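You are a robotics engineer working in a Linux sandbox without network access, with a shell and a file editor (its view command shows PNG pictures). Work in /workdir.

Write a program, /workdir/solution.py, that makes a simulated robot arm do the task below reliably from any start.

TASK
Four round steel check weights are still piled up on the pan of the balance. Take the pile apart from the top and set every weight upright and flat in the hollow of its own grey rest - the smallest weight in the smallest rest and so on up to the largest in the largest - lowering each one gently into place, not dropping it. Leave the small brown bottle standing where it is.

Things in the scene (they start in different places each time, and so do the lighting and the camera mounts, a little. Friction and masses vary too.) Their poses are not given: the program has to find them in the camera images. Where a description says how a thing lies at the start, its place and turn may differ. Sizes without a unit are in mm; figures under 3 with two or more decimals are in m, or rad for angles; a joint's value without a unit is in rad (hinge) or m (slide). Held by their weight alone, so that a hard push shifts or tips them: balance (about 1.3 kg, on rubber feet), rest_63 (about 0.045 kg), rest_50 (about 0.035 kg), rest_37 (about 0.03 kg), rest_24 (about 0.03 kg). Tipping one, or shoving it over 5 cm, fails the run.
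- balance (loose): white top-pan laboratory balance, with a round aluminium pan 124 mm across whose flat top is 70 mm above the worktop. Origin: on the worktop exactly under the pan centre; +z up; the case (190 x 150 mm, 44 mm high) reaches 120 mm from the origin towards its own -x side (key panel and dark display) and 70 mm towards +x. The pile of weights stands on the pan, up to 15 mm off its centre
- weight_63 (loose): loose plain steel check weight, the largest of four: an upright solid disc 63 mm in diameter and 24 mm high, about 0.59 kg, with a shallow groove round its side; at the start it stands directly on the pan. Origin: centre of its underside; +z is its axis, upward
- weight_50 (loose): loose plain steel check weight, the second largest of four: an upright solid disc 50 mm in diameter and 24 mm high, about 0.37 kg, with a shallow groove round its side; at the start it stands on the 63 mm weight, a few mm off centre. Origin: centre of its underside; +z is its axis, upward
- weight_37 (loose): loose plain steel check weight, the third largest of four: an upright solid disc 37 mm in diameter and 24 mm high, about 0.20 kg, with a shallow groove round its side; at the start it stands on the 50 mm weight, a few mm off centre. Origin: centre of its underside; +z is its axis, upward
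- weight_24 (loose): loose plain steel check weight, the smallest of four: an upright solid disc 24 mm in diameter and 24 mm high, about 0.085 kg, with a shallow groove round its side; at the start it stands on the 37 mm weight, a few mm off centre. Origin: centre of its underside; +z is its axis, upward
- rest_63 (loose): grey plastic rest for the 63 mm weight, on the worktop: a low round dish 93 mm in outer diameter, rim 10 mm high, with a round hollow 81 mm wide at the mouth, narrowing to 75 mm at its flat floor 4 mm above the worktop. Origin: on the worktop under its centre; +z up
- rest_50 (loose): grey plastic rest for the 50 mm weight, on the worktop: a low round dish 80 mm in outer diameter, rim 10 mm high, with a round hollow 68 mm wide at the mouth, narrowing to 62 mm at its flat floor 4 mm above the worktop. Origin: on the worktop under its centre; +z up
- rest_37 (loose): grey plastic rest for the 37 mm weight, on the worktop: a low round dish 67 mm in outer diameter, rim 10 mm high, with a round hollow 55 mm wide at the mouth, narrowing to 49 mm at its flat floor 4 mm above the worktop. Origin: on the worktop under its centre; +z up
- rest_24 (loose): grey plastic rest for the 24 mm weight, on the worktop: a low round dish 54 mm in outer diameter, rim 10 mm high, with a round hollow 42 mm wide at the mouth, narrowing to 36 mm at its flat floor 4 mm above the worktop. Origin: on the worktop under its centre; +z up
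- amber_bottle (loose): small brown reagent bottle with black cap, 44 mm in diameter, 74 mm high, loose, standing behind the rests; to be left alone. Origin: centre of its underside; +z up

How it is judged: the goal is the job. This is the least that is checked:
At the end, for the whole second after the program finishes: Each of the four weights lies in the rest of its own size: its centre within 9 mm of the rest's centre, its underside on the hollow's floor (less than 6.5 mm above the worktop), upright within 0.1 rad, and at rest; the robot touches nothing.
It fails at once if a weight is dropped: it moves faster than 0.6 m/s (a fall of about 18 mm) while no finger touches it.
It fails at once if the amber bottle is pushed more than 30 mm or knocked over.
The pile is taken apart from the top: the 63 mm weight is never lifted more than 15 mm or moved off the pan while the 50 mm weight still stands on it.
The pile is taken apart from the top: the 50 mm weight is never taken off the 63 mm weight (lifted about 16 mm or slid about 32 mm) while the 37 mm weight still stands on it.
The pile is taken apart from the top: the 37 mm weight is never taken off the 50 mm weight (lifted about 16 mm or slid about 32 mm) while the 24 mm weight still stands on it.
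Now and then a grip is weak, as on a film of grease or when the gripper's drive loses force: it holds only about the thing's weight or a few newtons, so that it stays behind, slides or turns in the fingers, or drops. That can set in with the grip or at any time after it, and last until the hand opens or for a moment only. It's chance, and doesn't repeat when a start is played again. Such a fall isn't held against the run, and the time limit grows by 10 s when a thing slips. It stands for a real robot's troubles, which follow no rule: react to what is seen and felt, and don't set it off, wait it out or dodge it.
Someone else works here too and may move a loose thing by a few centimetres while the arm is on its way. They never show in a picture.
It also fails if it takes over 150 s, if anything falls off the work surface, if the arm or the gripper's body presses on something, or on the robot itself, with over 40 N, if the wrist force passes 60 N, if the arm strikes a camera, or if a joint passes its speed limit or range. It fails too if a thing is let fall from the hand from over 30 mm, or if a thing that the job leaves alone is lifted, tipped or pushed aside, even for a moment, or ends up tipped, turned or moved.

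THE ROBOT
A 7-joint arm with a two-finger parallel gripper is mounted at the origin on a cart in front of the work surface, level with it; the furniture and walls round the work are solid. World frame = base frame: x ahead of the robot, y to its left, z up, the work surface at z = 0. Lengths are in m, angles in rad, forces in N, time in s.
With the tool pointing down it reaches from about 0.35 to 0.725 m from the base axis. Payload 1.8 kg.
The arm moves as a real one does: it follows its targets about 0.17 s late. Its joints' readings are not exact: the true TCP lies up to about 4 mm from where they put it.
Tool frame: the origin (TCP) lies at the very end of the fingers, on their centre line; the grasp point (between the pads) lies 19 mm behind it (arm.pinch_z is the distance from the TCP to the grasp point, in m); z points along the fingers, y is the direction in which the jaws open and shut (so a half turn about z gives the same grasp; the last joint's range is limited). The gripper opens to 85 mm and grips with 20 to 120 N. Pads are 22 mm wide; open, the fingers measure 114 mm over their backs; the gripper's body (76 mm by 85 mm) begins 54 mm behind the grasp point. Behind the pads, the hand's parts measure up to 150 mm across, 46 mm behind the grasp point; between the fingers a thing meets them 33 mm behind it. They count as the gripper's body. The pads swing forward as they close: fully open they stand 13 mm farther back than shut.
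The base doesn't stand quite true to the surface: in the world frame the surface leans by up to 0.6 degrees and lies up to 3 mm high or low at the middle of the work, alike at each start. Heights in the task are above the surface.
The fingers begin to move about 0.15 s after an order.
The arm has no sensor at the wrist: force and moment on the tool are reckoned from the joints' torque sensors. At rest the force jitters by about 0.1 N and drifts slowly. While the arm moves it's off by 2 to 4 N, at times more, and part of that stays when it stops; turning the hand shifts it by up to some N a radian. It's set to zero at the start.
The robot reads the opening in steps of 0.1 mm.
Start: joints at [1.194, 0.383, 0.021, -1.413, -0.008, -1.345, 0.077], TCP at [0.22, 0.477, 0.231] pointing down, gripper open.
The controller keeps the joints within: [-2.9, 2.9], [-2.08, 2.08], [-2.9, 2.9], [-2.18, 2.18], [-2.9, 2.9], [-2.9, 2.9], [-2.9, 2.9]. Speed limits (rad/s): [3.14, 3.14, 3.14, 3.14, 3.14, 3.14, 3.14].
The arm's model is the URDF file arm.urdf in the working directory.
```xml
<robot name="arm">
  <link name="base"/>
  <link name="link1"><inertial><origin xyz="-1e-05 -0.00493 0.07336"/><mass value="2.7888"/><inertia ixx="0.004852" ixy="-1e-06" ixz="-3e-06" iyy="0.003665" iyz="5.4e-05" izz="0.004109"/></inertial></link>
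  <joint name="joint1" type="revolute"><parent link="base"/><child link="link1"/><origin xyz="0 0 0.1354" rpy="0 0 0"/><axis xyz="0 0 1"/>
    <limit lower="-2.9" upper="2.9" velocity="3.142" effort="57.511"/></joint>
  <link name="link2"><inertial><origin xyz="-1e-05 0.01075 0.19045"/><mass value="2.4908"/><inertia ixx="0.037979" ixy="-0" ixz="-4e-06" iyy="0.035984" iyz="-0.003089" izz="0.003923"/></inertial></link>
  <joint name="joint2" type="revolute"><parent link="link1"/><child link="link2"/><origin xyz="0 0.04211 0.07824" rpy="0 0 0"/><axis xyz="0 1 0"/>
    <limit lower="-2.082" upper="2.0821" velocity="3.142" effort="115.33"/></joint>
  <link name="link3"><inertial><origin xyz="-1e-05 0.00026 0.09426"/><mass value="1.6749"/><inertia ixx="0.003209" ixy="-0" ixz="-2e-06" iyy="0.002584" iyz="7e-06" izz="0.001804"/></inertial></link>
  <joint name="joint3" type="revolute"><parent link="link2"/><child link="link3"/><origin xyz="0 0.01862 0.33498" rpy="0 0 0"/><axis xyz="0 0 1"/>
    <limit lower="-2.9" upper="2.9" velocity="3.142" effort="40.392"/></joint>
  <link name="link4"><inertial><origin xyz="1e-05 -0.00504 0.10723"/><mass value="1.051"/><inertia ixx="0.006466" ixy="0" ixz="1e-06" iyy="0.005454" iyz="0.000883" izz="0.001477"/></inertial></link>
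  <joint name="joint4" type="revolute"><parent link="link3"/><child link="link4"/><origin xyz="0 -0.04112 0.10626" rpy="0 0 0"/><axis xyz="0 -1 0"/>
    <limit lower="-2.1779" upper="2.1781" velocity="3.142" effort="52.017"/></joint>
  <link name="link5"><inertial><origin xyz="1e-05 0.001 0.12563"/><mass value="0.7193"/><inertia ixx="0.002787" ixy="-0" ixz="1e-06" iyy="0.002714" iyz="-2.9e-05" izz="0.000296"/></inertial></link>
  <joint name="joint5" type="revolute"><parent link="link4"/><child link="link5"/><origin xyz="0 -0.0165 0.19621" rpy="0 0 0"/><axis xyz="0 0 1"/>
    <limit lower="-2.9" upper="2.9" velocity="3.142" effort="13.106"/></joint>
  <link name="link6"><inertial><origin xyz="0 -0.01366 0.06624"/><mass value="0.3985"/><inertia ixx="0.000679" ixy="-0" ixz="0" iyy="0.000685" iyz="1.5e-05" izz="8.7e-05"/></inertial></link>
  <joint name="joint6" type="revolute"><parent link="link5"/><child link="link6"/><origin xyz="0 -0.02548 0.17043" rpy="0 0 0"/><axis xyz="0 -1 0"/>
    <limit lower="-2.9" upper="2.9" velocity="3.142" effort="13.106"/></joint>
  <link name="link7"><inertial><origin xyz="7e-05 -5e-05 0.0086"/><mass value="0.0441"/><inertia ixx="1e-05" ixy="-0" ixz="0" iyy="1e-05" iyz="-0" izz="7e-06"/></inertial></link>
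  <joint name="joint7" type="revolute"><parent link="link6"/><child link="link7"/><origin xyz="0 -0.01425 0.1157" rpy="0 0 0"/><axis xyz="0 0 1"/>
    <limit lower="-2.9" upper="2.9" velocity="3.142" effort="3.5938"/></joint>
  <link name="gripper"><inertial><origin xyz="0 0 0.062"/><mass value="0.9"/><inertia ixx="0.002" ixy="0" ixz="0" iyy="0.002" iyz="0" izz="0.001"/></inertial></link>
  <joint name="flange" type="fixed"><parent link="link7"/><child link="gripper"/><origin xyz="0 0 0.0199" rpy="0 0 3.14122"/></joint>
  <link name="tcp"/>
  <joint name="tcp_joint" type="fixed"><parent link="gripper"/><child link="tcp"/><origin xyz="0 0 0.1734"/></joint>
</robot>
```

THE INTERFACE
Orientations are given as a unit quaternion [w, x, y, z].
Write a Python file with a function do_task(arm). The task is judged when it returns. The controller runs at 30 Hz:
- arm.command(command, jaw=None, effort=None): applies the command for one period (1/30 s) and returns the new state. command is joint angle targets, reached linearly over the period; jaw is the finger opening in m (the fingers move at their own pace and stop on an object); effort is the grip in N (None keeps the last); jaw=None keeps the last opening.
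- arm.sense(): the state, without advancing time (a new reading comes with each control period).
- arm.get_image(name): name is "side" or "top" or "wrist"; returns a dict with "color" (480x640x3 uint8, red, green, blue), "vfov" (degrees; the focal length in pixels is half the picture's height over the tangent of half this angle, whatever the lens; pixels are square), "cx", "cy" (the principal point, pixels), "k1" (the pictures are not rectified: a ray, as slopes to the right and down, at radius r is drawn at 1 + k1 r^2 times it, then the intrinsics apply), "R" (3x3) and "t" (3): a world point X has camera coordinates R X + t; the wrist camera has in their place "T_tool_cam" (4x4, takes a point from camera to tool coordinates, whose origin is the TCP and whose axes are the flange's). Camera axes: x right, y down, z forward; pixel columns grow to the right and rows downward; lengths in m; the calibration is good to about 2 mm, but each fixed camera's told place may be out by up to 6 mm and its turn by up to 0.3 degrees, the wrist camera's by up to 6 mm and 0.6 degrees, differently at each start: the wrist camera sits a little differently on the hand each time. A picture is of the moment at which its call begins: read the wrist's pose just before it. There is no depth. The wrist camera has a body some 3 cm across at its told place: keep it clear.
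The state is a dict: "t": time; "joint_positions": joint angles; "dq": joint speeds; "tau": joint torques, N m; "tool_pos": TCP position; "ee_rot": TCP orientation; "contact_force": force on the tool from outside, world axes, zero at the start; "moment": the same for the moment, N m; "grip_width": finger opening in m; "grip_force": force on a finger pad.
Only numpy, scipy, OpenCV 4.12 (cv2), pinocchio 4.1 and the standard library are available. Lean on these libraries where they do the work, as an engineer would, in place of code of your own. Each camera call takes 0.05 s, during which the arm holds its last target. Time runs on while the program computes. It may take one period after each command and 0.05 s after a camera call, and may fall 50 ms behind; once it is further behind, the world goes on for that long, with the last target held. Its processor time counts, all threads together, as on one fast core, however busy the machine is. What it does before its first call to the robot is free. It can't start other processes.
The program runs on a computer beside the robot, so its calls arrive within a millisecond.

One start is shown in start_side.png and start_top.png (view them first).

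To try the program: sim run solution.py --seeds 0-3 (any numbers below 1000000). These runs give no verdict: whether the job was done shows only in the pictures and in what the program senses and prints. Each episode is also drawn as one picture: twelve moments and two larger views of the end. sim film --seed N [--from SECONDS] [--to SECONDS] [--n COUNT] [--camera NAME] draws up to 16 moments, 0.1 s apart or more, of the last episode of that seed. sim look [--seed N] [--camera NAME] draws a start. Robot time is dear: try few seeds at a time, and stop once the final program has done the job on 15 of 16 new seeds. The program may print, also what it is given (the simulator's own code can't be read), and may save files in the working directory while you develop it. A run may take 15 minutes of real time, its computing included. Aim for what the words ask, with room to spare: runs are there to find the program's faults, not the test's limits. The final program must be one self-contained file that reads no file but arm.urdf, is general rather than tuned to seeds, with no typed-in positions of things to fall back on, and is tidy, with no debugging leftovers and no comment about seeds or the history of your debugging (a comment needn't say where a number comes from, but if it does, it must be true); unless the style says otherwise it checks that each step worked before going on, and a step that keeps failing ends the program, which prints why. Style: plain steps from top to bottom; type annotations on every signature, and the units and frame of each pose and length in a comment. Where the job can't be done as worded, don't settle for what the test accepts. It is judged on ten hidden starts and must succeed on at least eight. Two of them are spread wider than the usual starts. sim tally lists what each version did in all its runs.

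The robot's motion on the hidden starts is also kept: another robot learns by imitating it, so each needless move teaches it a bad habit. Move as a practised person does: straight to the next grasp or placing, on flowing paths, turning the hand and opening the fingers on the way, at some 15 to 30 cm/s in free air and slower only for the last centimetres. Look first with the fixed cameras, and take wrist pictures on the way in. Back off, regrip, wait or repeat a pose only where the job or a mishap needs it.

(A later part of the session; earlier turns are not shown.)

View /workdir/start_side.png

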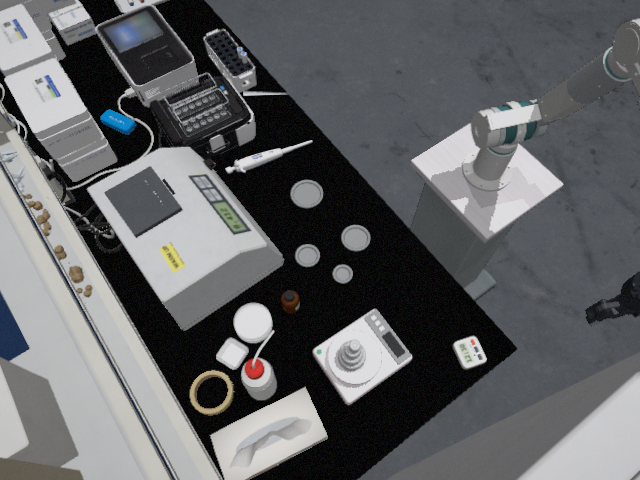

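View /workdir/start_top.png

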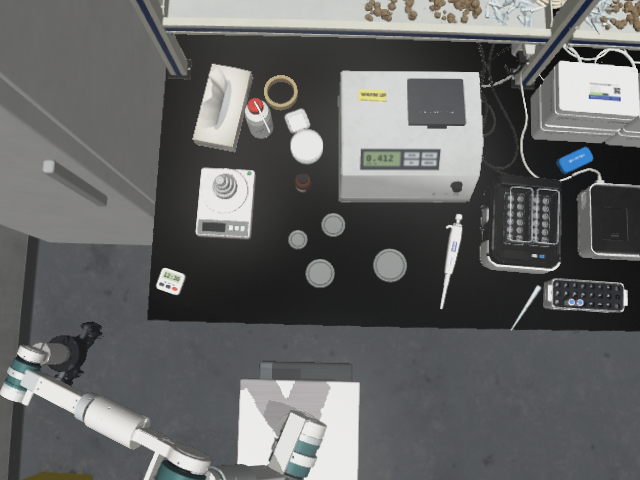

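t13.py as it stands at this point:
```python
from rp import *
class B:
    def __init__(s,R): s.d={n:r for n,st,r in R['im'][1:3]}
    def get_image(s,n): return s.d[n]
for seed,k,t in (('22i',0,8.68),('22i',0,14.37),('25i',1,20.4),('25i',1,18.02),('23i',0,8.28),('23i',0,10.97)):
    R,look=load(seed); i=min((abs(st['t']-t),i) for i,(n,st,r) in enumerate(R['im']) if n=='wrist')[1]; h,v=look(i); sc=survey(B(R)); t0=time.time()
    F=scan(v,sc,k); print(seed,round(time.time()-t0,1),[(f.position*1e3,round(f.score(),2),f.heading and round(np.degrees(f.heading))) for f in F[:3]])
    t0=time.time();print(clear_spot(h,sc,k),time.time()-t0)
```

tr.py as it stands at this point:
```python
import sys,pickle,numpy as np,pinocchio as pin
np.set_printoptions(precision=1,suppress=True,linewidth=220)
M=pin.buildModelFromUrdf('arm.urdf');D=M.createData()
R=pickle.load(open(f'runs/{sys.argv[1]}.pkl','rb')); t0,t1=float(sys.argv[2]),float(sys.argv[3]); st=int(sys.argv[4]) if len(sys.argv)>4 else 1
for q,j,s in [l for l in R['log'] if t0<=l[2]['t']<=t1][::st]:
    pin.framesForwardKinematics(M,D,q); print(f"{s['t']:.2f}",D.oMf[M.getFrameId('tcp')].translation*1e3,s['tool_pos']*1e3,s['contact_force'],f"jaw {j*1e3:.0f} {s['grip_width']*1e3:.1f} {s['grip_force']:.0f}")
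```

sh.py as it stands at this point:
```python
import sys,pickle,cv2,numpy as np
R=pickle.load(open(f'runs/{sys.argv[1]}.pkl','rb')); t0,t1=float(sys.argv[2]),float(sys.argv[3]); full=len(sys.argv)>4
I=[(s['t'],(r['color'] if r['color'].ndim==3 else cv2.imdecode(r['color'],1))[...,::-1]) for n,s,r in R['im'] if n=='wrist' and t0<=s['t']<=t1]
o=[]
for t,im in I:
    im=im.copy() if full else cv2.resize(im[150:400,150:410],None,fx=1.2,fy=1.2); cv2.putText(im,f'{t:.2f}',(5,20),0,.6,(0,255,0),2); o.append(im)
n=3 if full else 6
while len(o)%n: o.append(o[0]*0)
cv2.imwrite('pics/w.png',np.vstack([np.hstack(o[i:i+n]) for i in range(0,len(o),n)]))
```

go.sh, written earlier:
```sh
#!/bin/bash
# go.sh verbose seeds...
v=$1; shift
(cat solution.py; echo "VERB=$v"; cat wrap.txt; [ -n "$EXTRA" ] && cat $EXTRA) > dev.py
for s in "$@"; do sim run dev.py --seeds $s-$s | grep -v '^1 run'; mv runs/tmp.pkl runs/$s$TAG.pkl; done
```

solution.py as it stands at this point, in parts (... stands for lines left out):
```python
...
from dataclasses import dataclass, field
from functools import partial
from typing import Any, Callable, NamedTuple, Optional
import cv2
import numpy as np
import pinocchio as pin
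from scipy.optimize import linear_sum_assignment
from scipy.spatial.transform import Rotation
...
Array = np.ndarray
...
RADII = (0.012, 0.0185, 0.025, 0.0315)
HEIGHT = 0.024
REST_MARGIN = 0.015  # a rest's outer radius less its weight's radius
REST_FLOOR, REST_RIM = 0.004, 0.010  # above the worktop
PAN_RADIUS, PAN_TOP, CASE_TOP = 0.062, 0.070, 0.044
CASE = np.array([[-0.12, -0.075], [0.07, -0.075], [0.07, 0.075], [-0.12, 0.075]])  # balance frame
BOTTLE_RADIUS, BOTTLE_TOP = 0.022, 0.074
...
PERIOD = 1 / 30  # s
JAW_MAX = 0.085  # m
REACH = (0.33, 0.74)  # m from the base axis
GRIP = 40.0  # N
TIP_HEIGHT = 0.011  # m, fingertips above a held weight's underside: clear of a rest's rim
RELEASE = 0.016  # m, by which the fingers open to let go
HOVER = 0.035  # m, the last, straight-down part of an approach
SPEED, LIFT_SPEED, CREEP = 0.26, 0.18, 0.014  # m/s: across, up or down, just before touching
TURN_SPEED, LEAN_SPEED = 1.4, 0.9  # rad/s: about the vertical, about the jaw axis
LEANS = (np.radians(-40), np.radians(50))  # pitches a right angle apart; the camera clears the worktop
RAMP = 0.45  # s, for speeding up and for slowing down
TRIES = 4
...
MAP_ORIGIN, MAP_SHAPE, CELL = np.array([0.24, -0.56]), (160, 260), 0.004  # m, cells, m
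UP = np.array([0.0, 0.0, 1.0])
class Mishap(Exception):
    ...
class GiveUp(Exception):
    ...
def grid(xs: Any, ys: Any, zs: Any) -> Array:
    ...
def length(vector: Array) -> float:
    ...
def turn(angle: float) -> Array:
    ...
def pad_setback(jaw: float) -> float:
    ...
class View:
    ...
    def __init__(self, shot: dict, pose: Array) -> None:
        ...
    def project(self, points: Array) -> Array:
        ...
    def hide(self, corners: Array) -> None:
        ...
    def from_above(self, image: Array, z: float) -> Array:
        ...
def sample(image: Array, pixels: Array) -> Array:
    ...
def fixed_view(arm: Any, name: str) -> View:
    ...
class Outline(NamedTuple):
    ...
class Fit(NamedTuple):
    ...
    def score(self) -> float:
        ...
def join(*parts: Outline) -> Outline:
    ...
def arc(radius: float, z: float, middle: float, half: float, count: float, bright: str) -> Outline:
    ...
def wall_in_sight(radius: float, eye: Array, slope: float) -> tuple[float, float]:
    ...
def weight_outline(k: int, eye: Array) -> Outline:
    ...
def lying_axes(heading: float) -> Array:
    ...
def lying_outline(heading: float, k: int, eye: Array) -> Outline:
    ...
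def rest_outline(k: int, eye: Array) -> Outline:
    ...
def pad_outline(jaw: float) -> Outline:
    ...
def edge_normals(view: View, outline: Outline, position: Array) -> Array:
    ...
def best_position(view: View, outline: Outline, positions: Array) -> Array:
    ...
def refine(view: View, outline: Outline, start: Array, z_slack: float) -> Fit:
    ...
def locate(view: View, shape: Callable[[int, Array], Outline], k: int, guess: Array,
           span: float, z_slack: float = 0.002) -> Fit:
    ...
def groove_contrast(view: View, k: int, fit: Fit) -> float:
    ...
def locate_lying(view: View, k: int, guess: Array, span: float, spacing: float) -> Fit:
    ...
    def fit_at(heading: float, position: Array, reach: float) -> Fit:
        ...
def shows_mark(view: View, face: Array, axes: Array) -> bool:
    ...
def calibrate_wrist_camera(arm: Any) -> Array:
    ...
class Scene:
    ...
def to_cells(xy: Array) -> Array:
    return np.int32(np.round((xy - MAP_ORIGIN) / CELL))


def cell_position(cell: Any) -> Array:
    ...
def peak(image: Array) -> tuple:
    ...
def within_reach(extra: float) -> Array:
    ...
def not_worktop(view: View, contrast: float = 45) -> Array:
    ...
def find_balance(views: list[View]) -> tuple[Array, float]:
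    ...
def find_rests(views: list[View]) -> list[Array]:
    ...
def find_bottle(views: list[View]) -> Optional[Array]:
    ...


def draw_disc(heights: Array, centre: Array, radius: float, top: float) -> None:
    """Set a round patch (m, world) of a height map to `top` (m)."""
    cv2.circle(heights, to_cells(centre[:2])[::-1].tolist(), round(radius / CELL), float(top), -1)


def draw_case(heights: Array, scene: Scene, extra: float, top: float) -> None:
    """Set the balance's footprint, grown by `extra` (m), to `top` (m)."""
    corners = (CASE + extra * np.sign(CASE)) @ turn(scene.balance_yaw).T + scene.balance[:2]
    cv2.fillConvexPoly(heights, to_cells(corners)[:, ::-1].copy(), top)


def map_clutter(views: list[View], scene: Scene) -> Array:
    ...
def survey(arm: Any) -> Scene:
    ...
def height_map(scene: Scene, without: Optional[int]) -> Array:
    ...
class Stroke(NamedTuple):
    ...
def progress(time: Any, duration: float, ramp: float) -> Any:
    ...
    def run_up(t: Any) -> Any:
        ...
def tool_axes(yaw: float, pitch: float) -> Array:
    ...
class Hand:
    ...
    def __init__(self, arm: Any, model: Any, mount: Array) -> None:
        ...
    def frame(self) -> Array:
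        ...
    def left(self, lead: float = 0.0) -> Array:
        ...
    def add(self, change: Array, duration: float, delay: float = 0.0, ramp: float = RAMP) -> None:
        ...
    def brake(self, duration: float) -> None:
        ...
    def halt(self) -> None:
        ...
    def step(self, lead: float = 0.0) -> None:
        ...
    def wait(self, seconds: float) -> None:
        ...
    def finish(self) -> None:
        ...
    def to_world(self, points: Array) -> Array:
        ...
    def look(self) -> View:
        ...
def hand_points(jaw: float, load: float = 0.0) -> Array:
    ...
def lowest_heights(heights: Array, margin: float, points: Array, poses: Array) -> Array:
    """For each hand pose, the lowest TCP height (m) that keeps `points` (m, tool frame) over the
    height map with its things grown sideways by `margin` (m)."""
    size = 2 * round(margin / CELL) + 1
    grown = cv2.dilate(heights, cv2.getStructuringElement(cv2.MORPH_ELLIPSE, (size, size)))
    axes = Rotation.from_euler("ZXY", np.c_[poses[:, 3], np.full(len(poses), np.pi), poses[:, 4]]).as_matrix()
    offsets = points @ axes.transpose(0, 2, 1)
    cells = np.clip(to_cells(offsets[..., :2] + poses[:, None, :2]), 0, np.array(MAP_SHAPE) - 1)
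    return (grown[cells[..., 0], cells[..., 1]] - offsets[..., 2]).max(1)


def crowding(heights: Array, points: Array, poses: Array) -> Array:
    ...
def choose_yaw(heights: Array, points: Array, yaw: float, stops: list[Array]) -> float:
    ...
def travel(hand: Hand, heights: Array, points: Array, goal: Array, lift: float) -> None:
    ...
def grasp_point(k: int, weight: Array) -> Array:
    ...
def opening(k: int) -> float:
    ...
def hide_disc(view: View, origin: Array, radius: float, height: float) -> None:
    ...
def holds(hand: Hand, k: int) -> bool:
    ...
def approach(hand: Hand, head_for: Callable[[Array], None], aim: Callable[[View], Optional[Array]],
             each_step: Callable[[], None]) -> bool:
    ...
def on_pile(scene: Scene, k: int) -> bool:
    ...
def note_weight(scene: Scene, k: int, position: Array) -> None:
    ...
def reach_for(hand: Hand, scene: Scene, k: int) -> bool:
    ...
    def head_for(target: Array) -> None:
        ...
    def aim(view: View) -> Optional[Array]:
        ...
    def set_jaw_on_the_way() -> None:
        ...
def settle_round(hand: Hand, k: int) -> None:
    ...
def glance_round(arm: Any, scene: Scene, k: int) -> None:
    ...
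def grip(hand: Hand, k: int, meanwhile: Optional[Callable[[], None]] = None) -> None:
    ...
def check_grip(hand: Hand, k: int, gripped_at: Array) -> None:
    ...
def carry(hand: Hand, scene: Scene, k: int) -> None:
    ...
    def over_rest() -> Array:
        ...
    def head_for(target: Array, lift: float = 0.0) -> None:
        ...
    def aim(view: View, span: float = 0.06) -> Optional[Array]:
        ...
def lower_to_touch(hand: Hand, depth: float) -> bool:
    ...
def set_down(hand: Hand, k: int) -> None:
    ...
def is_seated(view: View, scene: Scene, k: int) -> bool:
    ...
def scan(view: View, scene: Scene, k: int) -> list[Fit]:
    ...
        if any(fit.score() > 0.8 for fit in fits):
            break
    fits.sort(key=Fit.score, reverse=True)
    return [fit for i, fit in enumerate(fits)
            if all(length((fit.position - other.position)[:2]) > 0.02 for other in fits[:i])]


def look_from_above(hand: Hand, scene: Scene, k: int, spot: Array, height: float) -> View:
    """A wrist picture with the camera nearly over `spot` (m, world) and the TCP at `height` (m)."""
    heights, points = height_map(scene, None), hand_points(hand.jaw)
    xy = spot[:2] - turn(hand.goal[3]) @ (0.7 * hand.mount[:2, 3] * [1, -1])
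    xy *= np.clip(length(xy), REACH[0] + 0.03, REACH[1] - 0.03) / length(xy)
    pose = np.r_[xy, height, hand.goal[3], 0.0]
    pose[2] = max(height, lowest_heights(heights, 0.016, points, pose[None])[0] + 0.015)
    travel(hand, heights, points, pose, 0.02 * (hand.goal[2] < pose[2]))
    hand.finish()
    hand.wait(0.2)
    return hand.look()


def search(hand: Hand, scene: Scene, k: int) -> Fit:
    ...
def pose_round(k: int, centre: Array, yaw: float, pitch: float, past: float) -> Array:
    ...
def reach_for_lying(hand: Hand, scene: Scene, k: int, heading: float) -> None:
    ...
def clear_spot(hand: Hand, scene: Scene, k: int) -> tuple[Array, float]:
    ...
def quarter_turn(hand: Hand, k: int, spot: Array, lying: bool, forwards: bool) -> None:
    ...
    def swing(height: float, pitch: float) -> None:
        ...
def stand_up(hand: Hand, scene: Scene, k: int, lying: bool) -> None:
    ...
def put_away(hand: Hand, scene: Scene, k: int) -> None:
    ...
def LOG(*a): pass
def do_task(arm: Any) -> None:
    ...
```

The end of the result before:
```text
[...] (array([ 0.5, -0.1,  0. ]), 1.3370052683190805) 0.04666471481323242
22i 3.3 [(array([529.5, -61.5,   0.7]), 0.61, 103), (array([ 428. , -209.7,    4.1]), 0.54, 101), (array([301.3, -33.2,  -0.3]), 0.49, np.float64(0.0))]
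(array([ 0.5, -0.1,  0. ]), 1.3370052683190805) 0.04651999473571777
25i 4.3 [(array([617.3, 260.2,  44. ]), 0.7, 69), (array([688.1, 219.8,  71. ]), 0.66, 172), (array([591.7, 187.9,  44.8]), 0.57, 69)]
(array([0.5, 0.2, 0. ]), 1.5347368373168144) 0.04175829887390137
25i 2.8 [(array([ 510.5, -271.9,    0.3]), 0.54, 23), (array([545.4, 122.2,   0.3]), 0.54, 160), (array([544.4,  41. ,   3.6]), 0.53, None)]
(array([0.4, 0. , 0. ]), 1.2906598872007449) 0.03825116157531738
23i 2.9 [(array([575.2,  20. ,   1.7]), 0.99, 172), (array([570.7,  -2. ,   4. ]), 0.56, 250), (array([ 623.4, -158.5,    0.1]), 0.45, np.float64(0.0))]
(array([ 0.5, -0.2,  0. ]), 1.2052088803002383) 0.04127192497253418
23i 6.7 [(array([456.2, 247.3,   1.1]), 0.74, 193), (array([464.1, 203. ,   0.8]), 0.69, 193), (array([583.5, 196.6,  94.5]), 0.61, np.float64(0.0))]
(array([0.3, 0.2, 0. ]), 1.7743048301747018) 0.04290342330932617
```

```bash
cd /workdir; python3 - <<'E'
s=open('solution.py').read()
def rep(a,b):
    global s
    assert s.count(a)==1,a
    s=s.replace(a,b)
def between(a,b,new):
    global s
    i,j=s.index(a),s.index(b); s=s[:i]+new+s[j:]
between('def scan(','def look_from_above','''def scan_level(view: View, scene: Scene, k: int, z: float, bright: Array) -> list[Fit]:
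    """Matches for weight k, standing or lying, on what has its top at height z (m). Only places
    that show in the picture mask `bright` are tried."""
    support, tile = height_map(scene, k), 20  # m, cells
    level = (support > z - 0.001) & (support < z + 0.001 + (z == 0) * REST_RIM)
    level = cv2.dilate(np.uint8(level), np.ones((5, 5))) & within_reach(0.0)
    room = level & cv2.erode(view.from_above(bright * view.free, z + HEIGHT), np.ones((3, 3)))
    guesses = [cell_position((cell + 0.5) * tile) + UP * z for cell in np.unique(np.argwhere(room) // tile, axis=0)]
    fits = [locate(view, weight_outline, k, guess, 0.55 * tile * CELL, 0.003) for guess in guesses]
    if all(fit.score() < 0.8 for fit in fits):
        fits += [locate_lying(view, k, guess, 0.55 * tile * CELL, 0.2) for guess in guesses]
    return [fit for fit in fits if fit.score() > 0.45 and level[tuple(to_cells(fit.position[:2]))]]


def scan(view: View, scene: Scene, k: int) -> list[Fit]:
    """Places in a wrist picture where weight k may be, the likeliest first. The levels are searched
    from the top down, and each thing is masked once its top has been searched."""
    bright, fits = not_worktop(view, 20), []
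    for placed in range(k):
        hide_disc(view, scene.rests[placed], RADII[placed] + 0.004, REST_FLOOR + HEIGHT)
    if k < 3:
        fits += scan_level(view, scene, k, scene.weights[k + 1][2] + HEIGHT, bright)
    for lower in range(k + 1, 4):
        hide_disc(view, scene.weights[lower], RADII[lower] + 0.003, HEIGHT)
    key_panel = np.minimum(CASE, [-0.07, 1.0])  # m, balance frame
    view.hide(np.c_[on_balance(scene, key_panel), np.full(4, CASE_TOP)])
    fits += scan_level(view, scene, k, PAN_TOP, bright)
    hide_disc(view, scene.balance + UP * CASE_TOP, PAN_RADIUS, PAN_TOP - CASE_TOP)
    fits += scan_level(view, scene, k, CASE_TOP, bright)
    view.hide(np.vstack([np.c_[on_balance(scene, CASE), np.full(4, z)] for z in (0.0, CASE_TOP)]))
    fits += scan_level(view, scene, k, 0.0, bright)
    fits.sort(key=Fit.score, reverse=True)
    return [fit for i, fit in enumerate(fits)
            if all(length((fit.position - other.position)[:2]) > 0.02 for other in fits[:i])]


''')
rep('''def draw_case(''','''def on_balance(scene: Scene, xy: Array) -> Array:
    """Points (m, x and y) from the balance's frame to the world frame."""
    return xy @ turn(scene.balance_yaw).T + scene.balance[:2]


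def draw_case(''')
rep("corners = (CASE + extra * np.sign(CASE)) @ turn(scene.balance_yaw).T + scene.balance[:2]","corners = on_balance(scene, CASE + extra * np.sign(CASE))")
rep('''    return np.int32(np.round((xy - MAP_ORIGIN) / CELL))''','''    """The map cells nearest to points (m, world x and y)."""
    return np.int32(np.clip(np.round((xy - MAP_ORIGIN) / CELL), 0, np.array(MAP_SHAPE) - 1))''')
rep("np.clip(to_cells(offsets[..., :2] + poses[:, None, :2]), 0, np.array(MAP_SHAPE) - 1)","to_cells(offsets[..., :2] + poses[:, None, :2])")
open('solution.py','w').write(s)
E
python3 t13.py | grep -v '^(';  (cat inj.txt; echo "DROP=[.15,0,0,0]") > i1.txt; EXTRA=i1.txt TAG=i ./go.sh 0 23
```

```text
22i 1.7 [(array([535.9, -62.8,   1.9]), 0.83, 90), (array([ 427.7, -306.6,   -0.3]), 0.51, 149)]
22i 2.6 [(array([529.5, -61.5,   0.7]), 0.61, 103), (array([ 427.2, -211. ,    0.3]), 0.53, 101), (array([301.3, -33.2,  -0.3]), 0.49, np.float64(0.0))]
25i 3.1 [(array([677.8, 183.1, 119.1]), 0.57, None), (array([493.7, -31.9,   0.9]), 0.5, 115), (array([715.3, 118. ,  43.3]), 0.45, 160)]
25i 2.1 [(array([ 510.5, -271.9,    0.3]), 0.54, 23), (array([545.4, 122.2,   0.3]), 0.54, 160), (array([543.5,  41.3,   0.2]), 0.5, None)]
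23i 2.4 [(array([575.2,  20. ,   1.7]), 0.99, 172), (array([570.6,  -1.7,   0.3]), 0.51, 250), (array([ 623.4, -158.5,    0.1]), 0.45, np.float64(0.0))]
23i 4.3 [(array([709.7,  37.2,   1. ]), 0.58, 159), (array([391. , 336.9,   1.6]), 0.52, 159), (array([580.3, 214.3, 139.6]), 0.5, 11)]
seed 23: ran (82.33 s, 22.99 s of it while the program computed)
  peaks (forces smoothed over 0.04 s; joint_speed as a share of its limit): {'wrist_N': 29.58, 'joint_speed': 0.69}; upsets: ['rest_63 was moved 27 mm at 5.3 s']
  printed:
    inject 0 4.87 [0.556 0.089 0.1  ]
    At 5.3 s weight 1 slipped from the fingers.
      7.65 hint 0 [575.5  18.2   1.7] 0.98 tcp [503. -68. 182.]
     11.81 found 2.88 0 [576.5  19.1   4. ] 0.98 tcp [542. -31. 112.]
     11.81 search 2.88 0 [576.5  19.1   4. ] 0.98 tcp [542. -31. 112.]
     17.68 spot 0 [ 0.2 -0.3 -0.6] 0.82 tcp [400.  60.  11.]
     17.68 near False 0 [400.2  59.7   1.5] 0.00 tcp [400.  60.  11.]
    At 21.1 s the fingers have no firm hold of weight 1.
     23.57 hint 0 [399.9  60.8   1.6] 0.94 tcp [421. 154. 181.]
     28.45 found 2.1107963267948966 0 [3.994e+02 6.080e+01 3.000e-01] 0.86 tcp [379. 116. 112.]
     28.45 search 2.1107963267948966 0 [3.994e+02 6.080e+01 3.000e-01] 0.86 tcp [379. 116. 112.]
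     33.67 spot 0 [ 0.4 -1.7  2. ] 0.79 tcp [400.  59.   8.]
     33.67 near False 0 [400.4  58.3   1.5] 0.00 tcp [400.  59.   8.]
    At 37.1 s the fingers have no firm hold of weight 1.
     39.61 hint 0 [481.3 101.6   1.6] 0.96 tcp [423. 153. 181.]
     44.65 found 2.0507963267948965 0 [482.  101.7   1.2] 0.83 tcp [462. 158. 112.]
     44.65 search 2.0507963267948965 0 [482.  101.7   1.2] 0.83 tcp [462. 158. 112.]
     50.12 spot 0 [ 0.6 -1.5  1.4] 0.79 tcp [400.  80.   9.]
     50.12 near False 0 [400.6  78.5   1.7] 0.00 tcp [400.  80.   9.]
    At 53.6 s the fingers have no firm hold of weight 1.
     56.15 hint 0 [468.9 117.5   1.4] 0.95 tcp [415. 171. 181.]
     61.32 found 2.0507963267948965 0 [ 4.694e+02  1.179e+02 -1.000e-01] 0.82 tcp [447. 172. 112.]
     61.32 search 2.0507963267948965 0 [ 4.694e+02  1.179e+02 -1.000e-01] 0.82 tcp [447. 172. 112.]
    At 63.0 s the fingers struck something at weight 1.
     65.40 hint 0 [469.1 117.4   1.7] 0.86 tcp [453. 175. 182.]
     70.92 found 2.1 0 [469.6 117.1   3.1] 0.81 tcp [451. 174. 112.]
     70.92 search 2.1 0 [469.6 117.1   3.1] 0.81 tcp [451. 174. 112.]
    At 72.7 s the fingers struck something at weight 1.
     75.03 hint 0 [468.9 117.4   1.5] 0.83 tcp [450. 174. 182.]
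     80.73 found 2.0507963267948965 0 [4.692e+02 1.176e+02 3.000e-01] 0.81 tcp [448. 173. 112.]
     80.73 search 2.0507963267948965 0 [4.692e+02 1.176e+02 3.000e-01] 0.81 tcp [448. 173. 112.]
    Stopped: weight 1 is not in its rest after 6 tries.
seed 23 drawn, picture: /workdir/pics/film_32_23.png
```

```bash
cd /workdir; python3 tr.py 23i 17.6 21.6 3;  sim film --seed 23 --from 17.5 --to 22 --n 12 --camera wrist; python3 sh.py 23i 17 18; cp pics/w.png pics/a.png
```

View /workdir/pics/part_1_23.png

```text
17.61 [400.   60.   11.1] [400.4  60.   10.7] [-8.3 -6.3  0.2] jaw 50 50.1 0
17.76 [400.   60.   11.2] [400.1  59.8  10.7] [-8.9 -6.9  0.6] jaw 50 50.1 0
17.86 [400.   60.   11.4] [400.1  59.7  10.6] [-9.2 -6.7  0.5] jaw 50 50.1 0
17.96 [400.1  59.9  11.9] [399.5  59.1  10.2] [-9.2 -6.9 -0. ] jaw 50 50.1 0
18.06 [400.1  59.7  12.6] [399.5  58.5  10.5] [-9.5 -7.3  1. ] jaw 50 50.1 0
18.16 [414.4  65.7  19.5] [399.  58.  11.] [-7.7 -6.6 -0.2] jaw 50 50.1 0
18.26 [431.   74.8  28.5] [404.7  59.3  14.7] [-9.4 -6.   0.3] jaw 50 50.1 0
18.36 [442.3  83.3  35.5] [419.9  67.1  22.6] [-10.   -8.1  -0.2] jaw 50 50.1 0
18.46 [448.6  90.5  39.7] [433.6  76.9  30.9] [-9.7 -7.   0.8] jaw 50 50.1 0
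18.56 [450.9  95.8  41.1] [442.2  84.7  36.3] [-8.5 -6.7  1.2] jaw 50 50.1 0
18.66 [450.   98.9  40. ] [446.7  91.4  39. ] [-7.9 -6.9  1.4] jaw 50 50.1 0
18.76 [446.8  99.8  37.3] [447.8  96.   39.2] [-8.4 -7.   2.5] jaw 50 50.1 0
18.86 [443.3  99.   34.6] [446.3  98.6  37.4] [-9.1 -6.2  2.3] jaw 50 50.1 0
18.96 [441.1  98.1  33.1] [443.3 100.4  34.9] [-9.3 -6.2  2.5] jaw 50 50.1 0
19.06 [440.6  97.8  32.7] [440.9 101.9  33. ] [-8.9 -4.9  2.8] jaw 50 50.1 0
19.16 [440.5  97.8  32.7] [439.8 101.1  32.5] [-9.1 -6.8  2.5] jaw 50 50.1 0
19.26 [440.5  97.8  32.7] [439.9 100.   32.6] [-8.7 -6.4  3. ] jaw 50 50.1 0
19.36 [440.5  97.8  32.7] [440.5  99.1  32.8] [-8.7 -5.8  3.4] jaw 50 50.1 0
19.46 [440.6  97.8  31.8] [440.5  97.4  32.6] [-10.   -6.5   2.7] jaw 50 50.1 0
19.56 [440.7  97.9  30.3] [440.6  96.7  32.1] [-9.5 -6.   2.5] jaw 50 50.1 0
19.66 [440.8  98.   28.8] [440.8  97.1  31.3] [-8.5 -7.1  2.8] jaw 50 50.1 0
19.76 [440.9  98.1  27.4] [440.7  96.5  30. ] [-8.2 -7.   2.6] jaw 50 50.1 0
19.86 [441.   98.2  25.9] [441.   97.4  28.4] [-9.2 -6.7  3.1] jaw 50 50.1 0
19.96 [441.1  98.2  24.5] [440.9  97.8  26.7] [-8.9 -6.3  3. ] jaw 50 50.1 0
20.06 [441.1  98.2  24.2] [440.9  98.1  25.3] [-9.3 -6.4  3. ] jaw 50 50.1 0
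20.16 [441.1  98.2  24.2] [441.1  98.4  24.5] [-9.8 -6.1  2.5] jaw 0 50.1 0
20.26 [441.1  98.2  24.2] [441.   98.5  24.2] [-10.1  -6.2   2. ] jaw 0 44.1 0
20.36 [441.1  98.2  24.2] [441.   98.3  24.2] [-10.2  -6.4   2.2] jaw 0 29.2 0
20.46 [441.1  98.2  24.2] [441.1  98.3  24.2] [-10.2  -6.3   2.6] jaw 0 14.2 0
20.56 [441.1  98.2  24.2] [441.1  98.2  24.2] [-10.3  -6.3   3. ] jaw 0 0.6 0
20.66 [441.1  98.2  24.2] [441.1  98.2  24.2] [-10.5  -6.4   3. ] jaw 0 0.0 0
20.76 [441.1  98.2  24.2] [441.1  98.2  24.2] [-10.7  -6.3   3.2] jaw 0 0.0 0
20.86 [441.1  98.2  24.2] [441.1  98.2  24.2] [-10.8  -6.2   3.3] jaw 0 0.0 0
20.96 [441.1  98.2  24.2] [441.1  98.2  24.2] [-10.7  -6.3   3.3] jaw 0 0.0 0
21.06 [441.1  98.2  24.2] [441.1  98.2  24.2] [-10.5  -6.2   3.5] jaw 0 0.0 0
21.16 [441.1  98.2  24.2] [441.1  98.2  24.2] [-10.5  -6.3   3.5] jaw 50 0.0 0
21.26 [441.1  98.2  24.2] [441.1  98.2  24.2] [-10.5  -6.2   3.7] jaw 50 5.9 0
21.36 [441.1  98.2  24.2] [441.1  98.2  24.2] [-10.5  -6.2   3.9] jaw 50 20.7 0
21.46 [441.1  98.2  24.2] [441.1  98.2  24.2] [-10.3  -6.1   3.8] jaw 50 35.8 0
21.56 [441.1  98.2  24.2] [441.1  98.2  24.2] [-10.3  -6.    3.8] jaw 50 49.5 0
picture: /workdir/pics/part_1_23.png
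```

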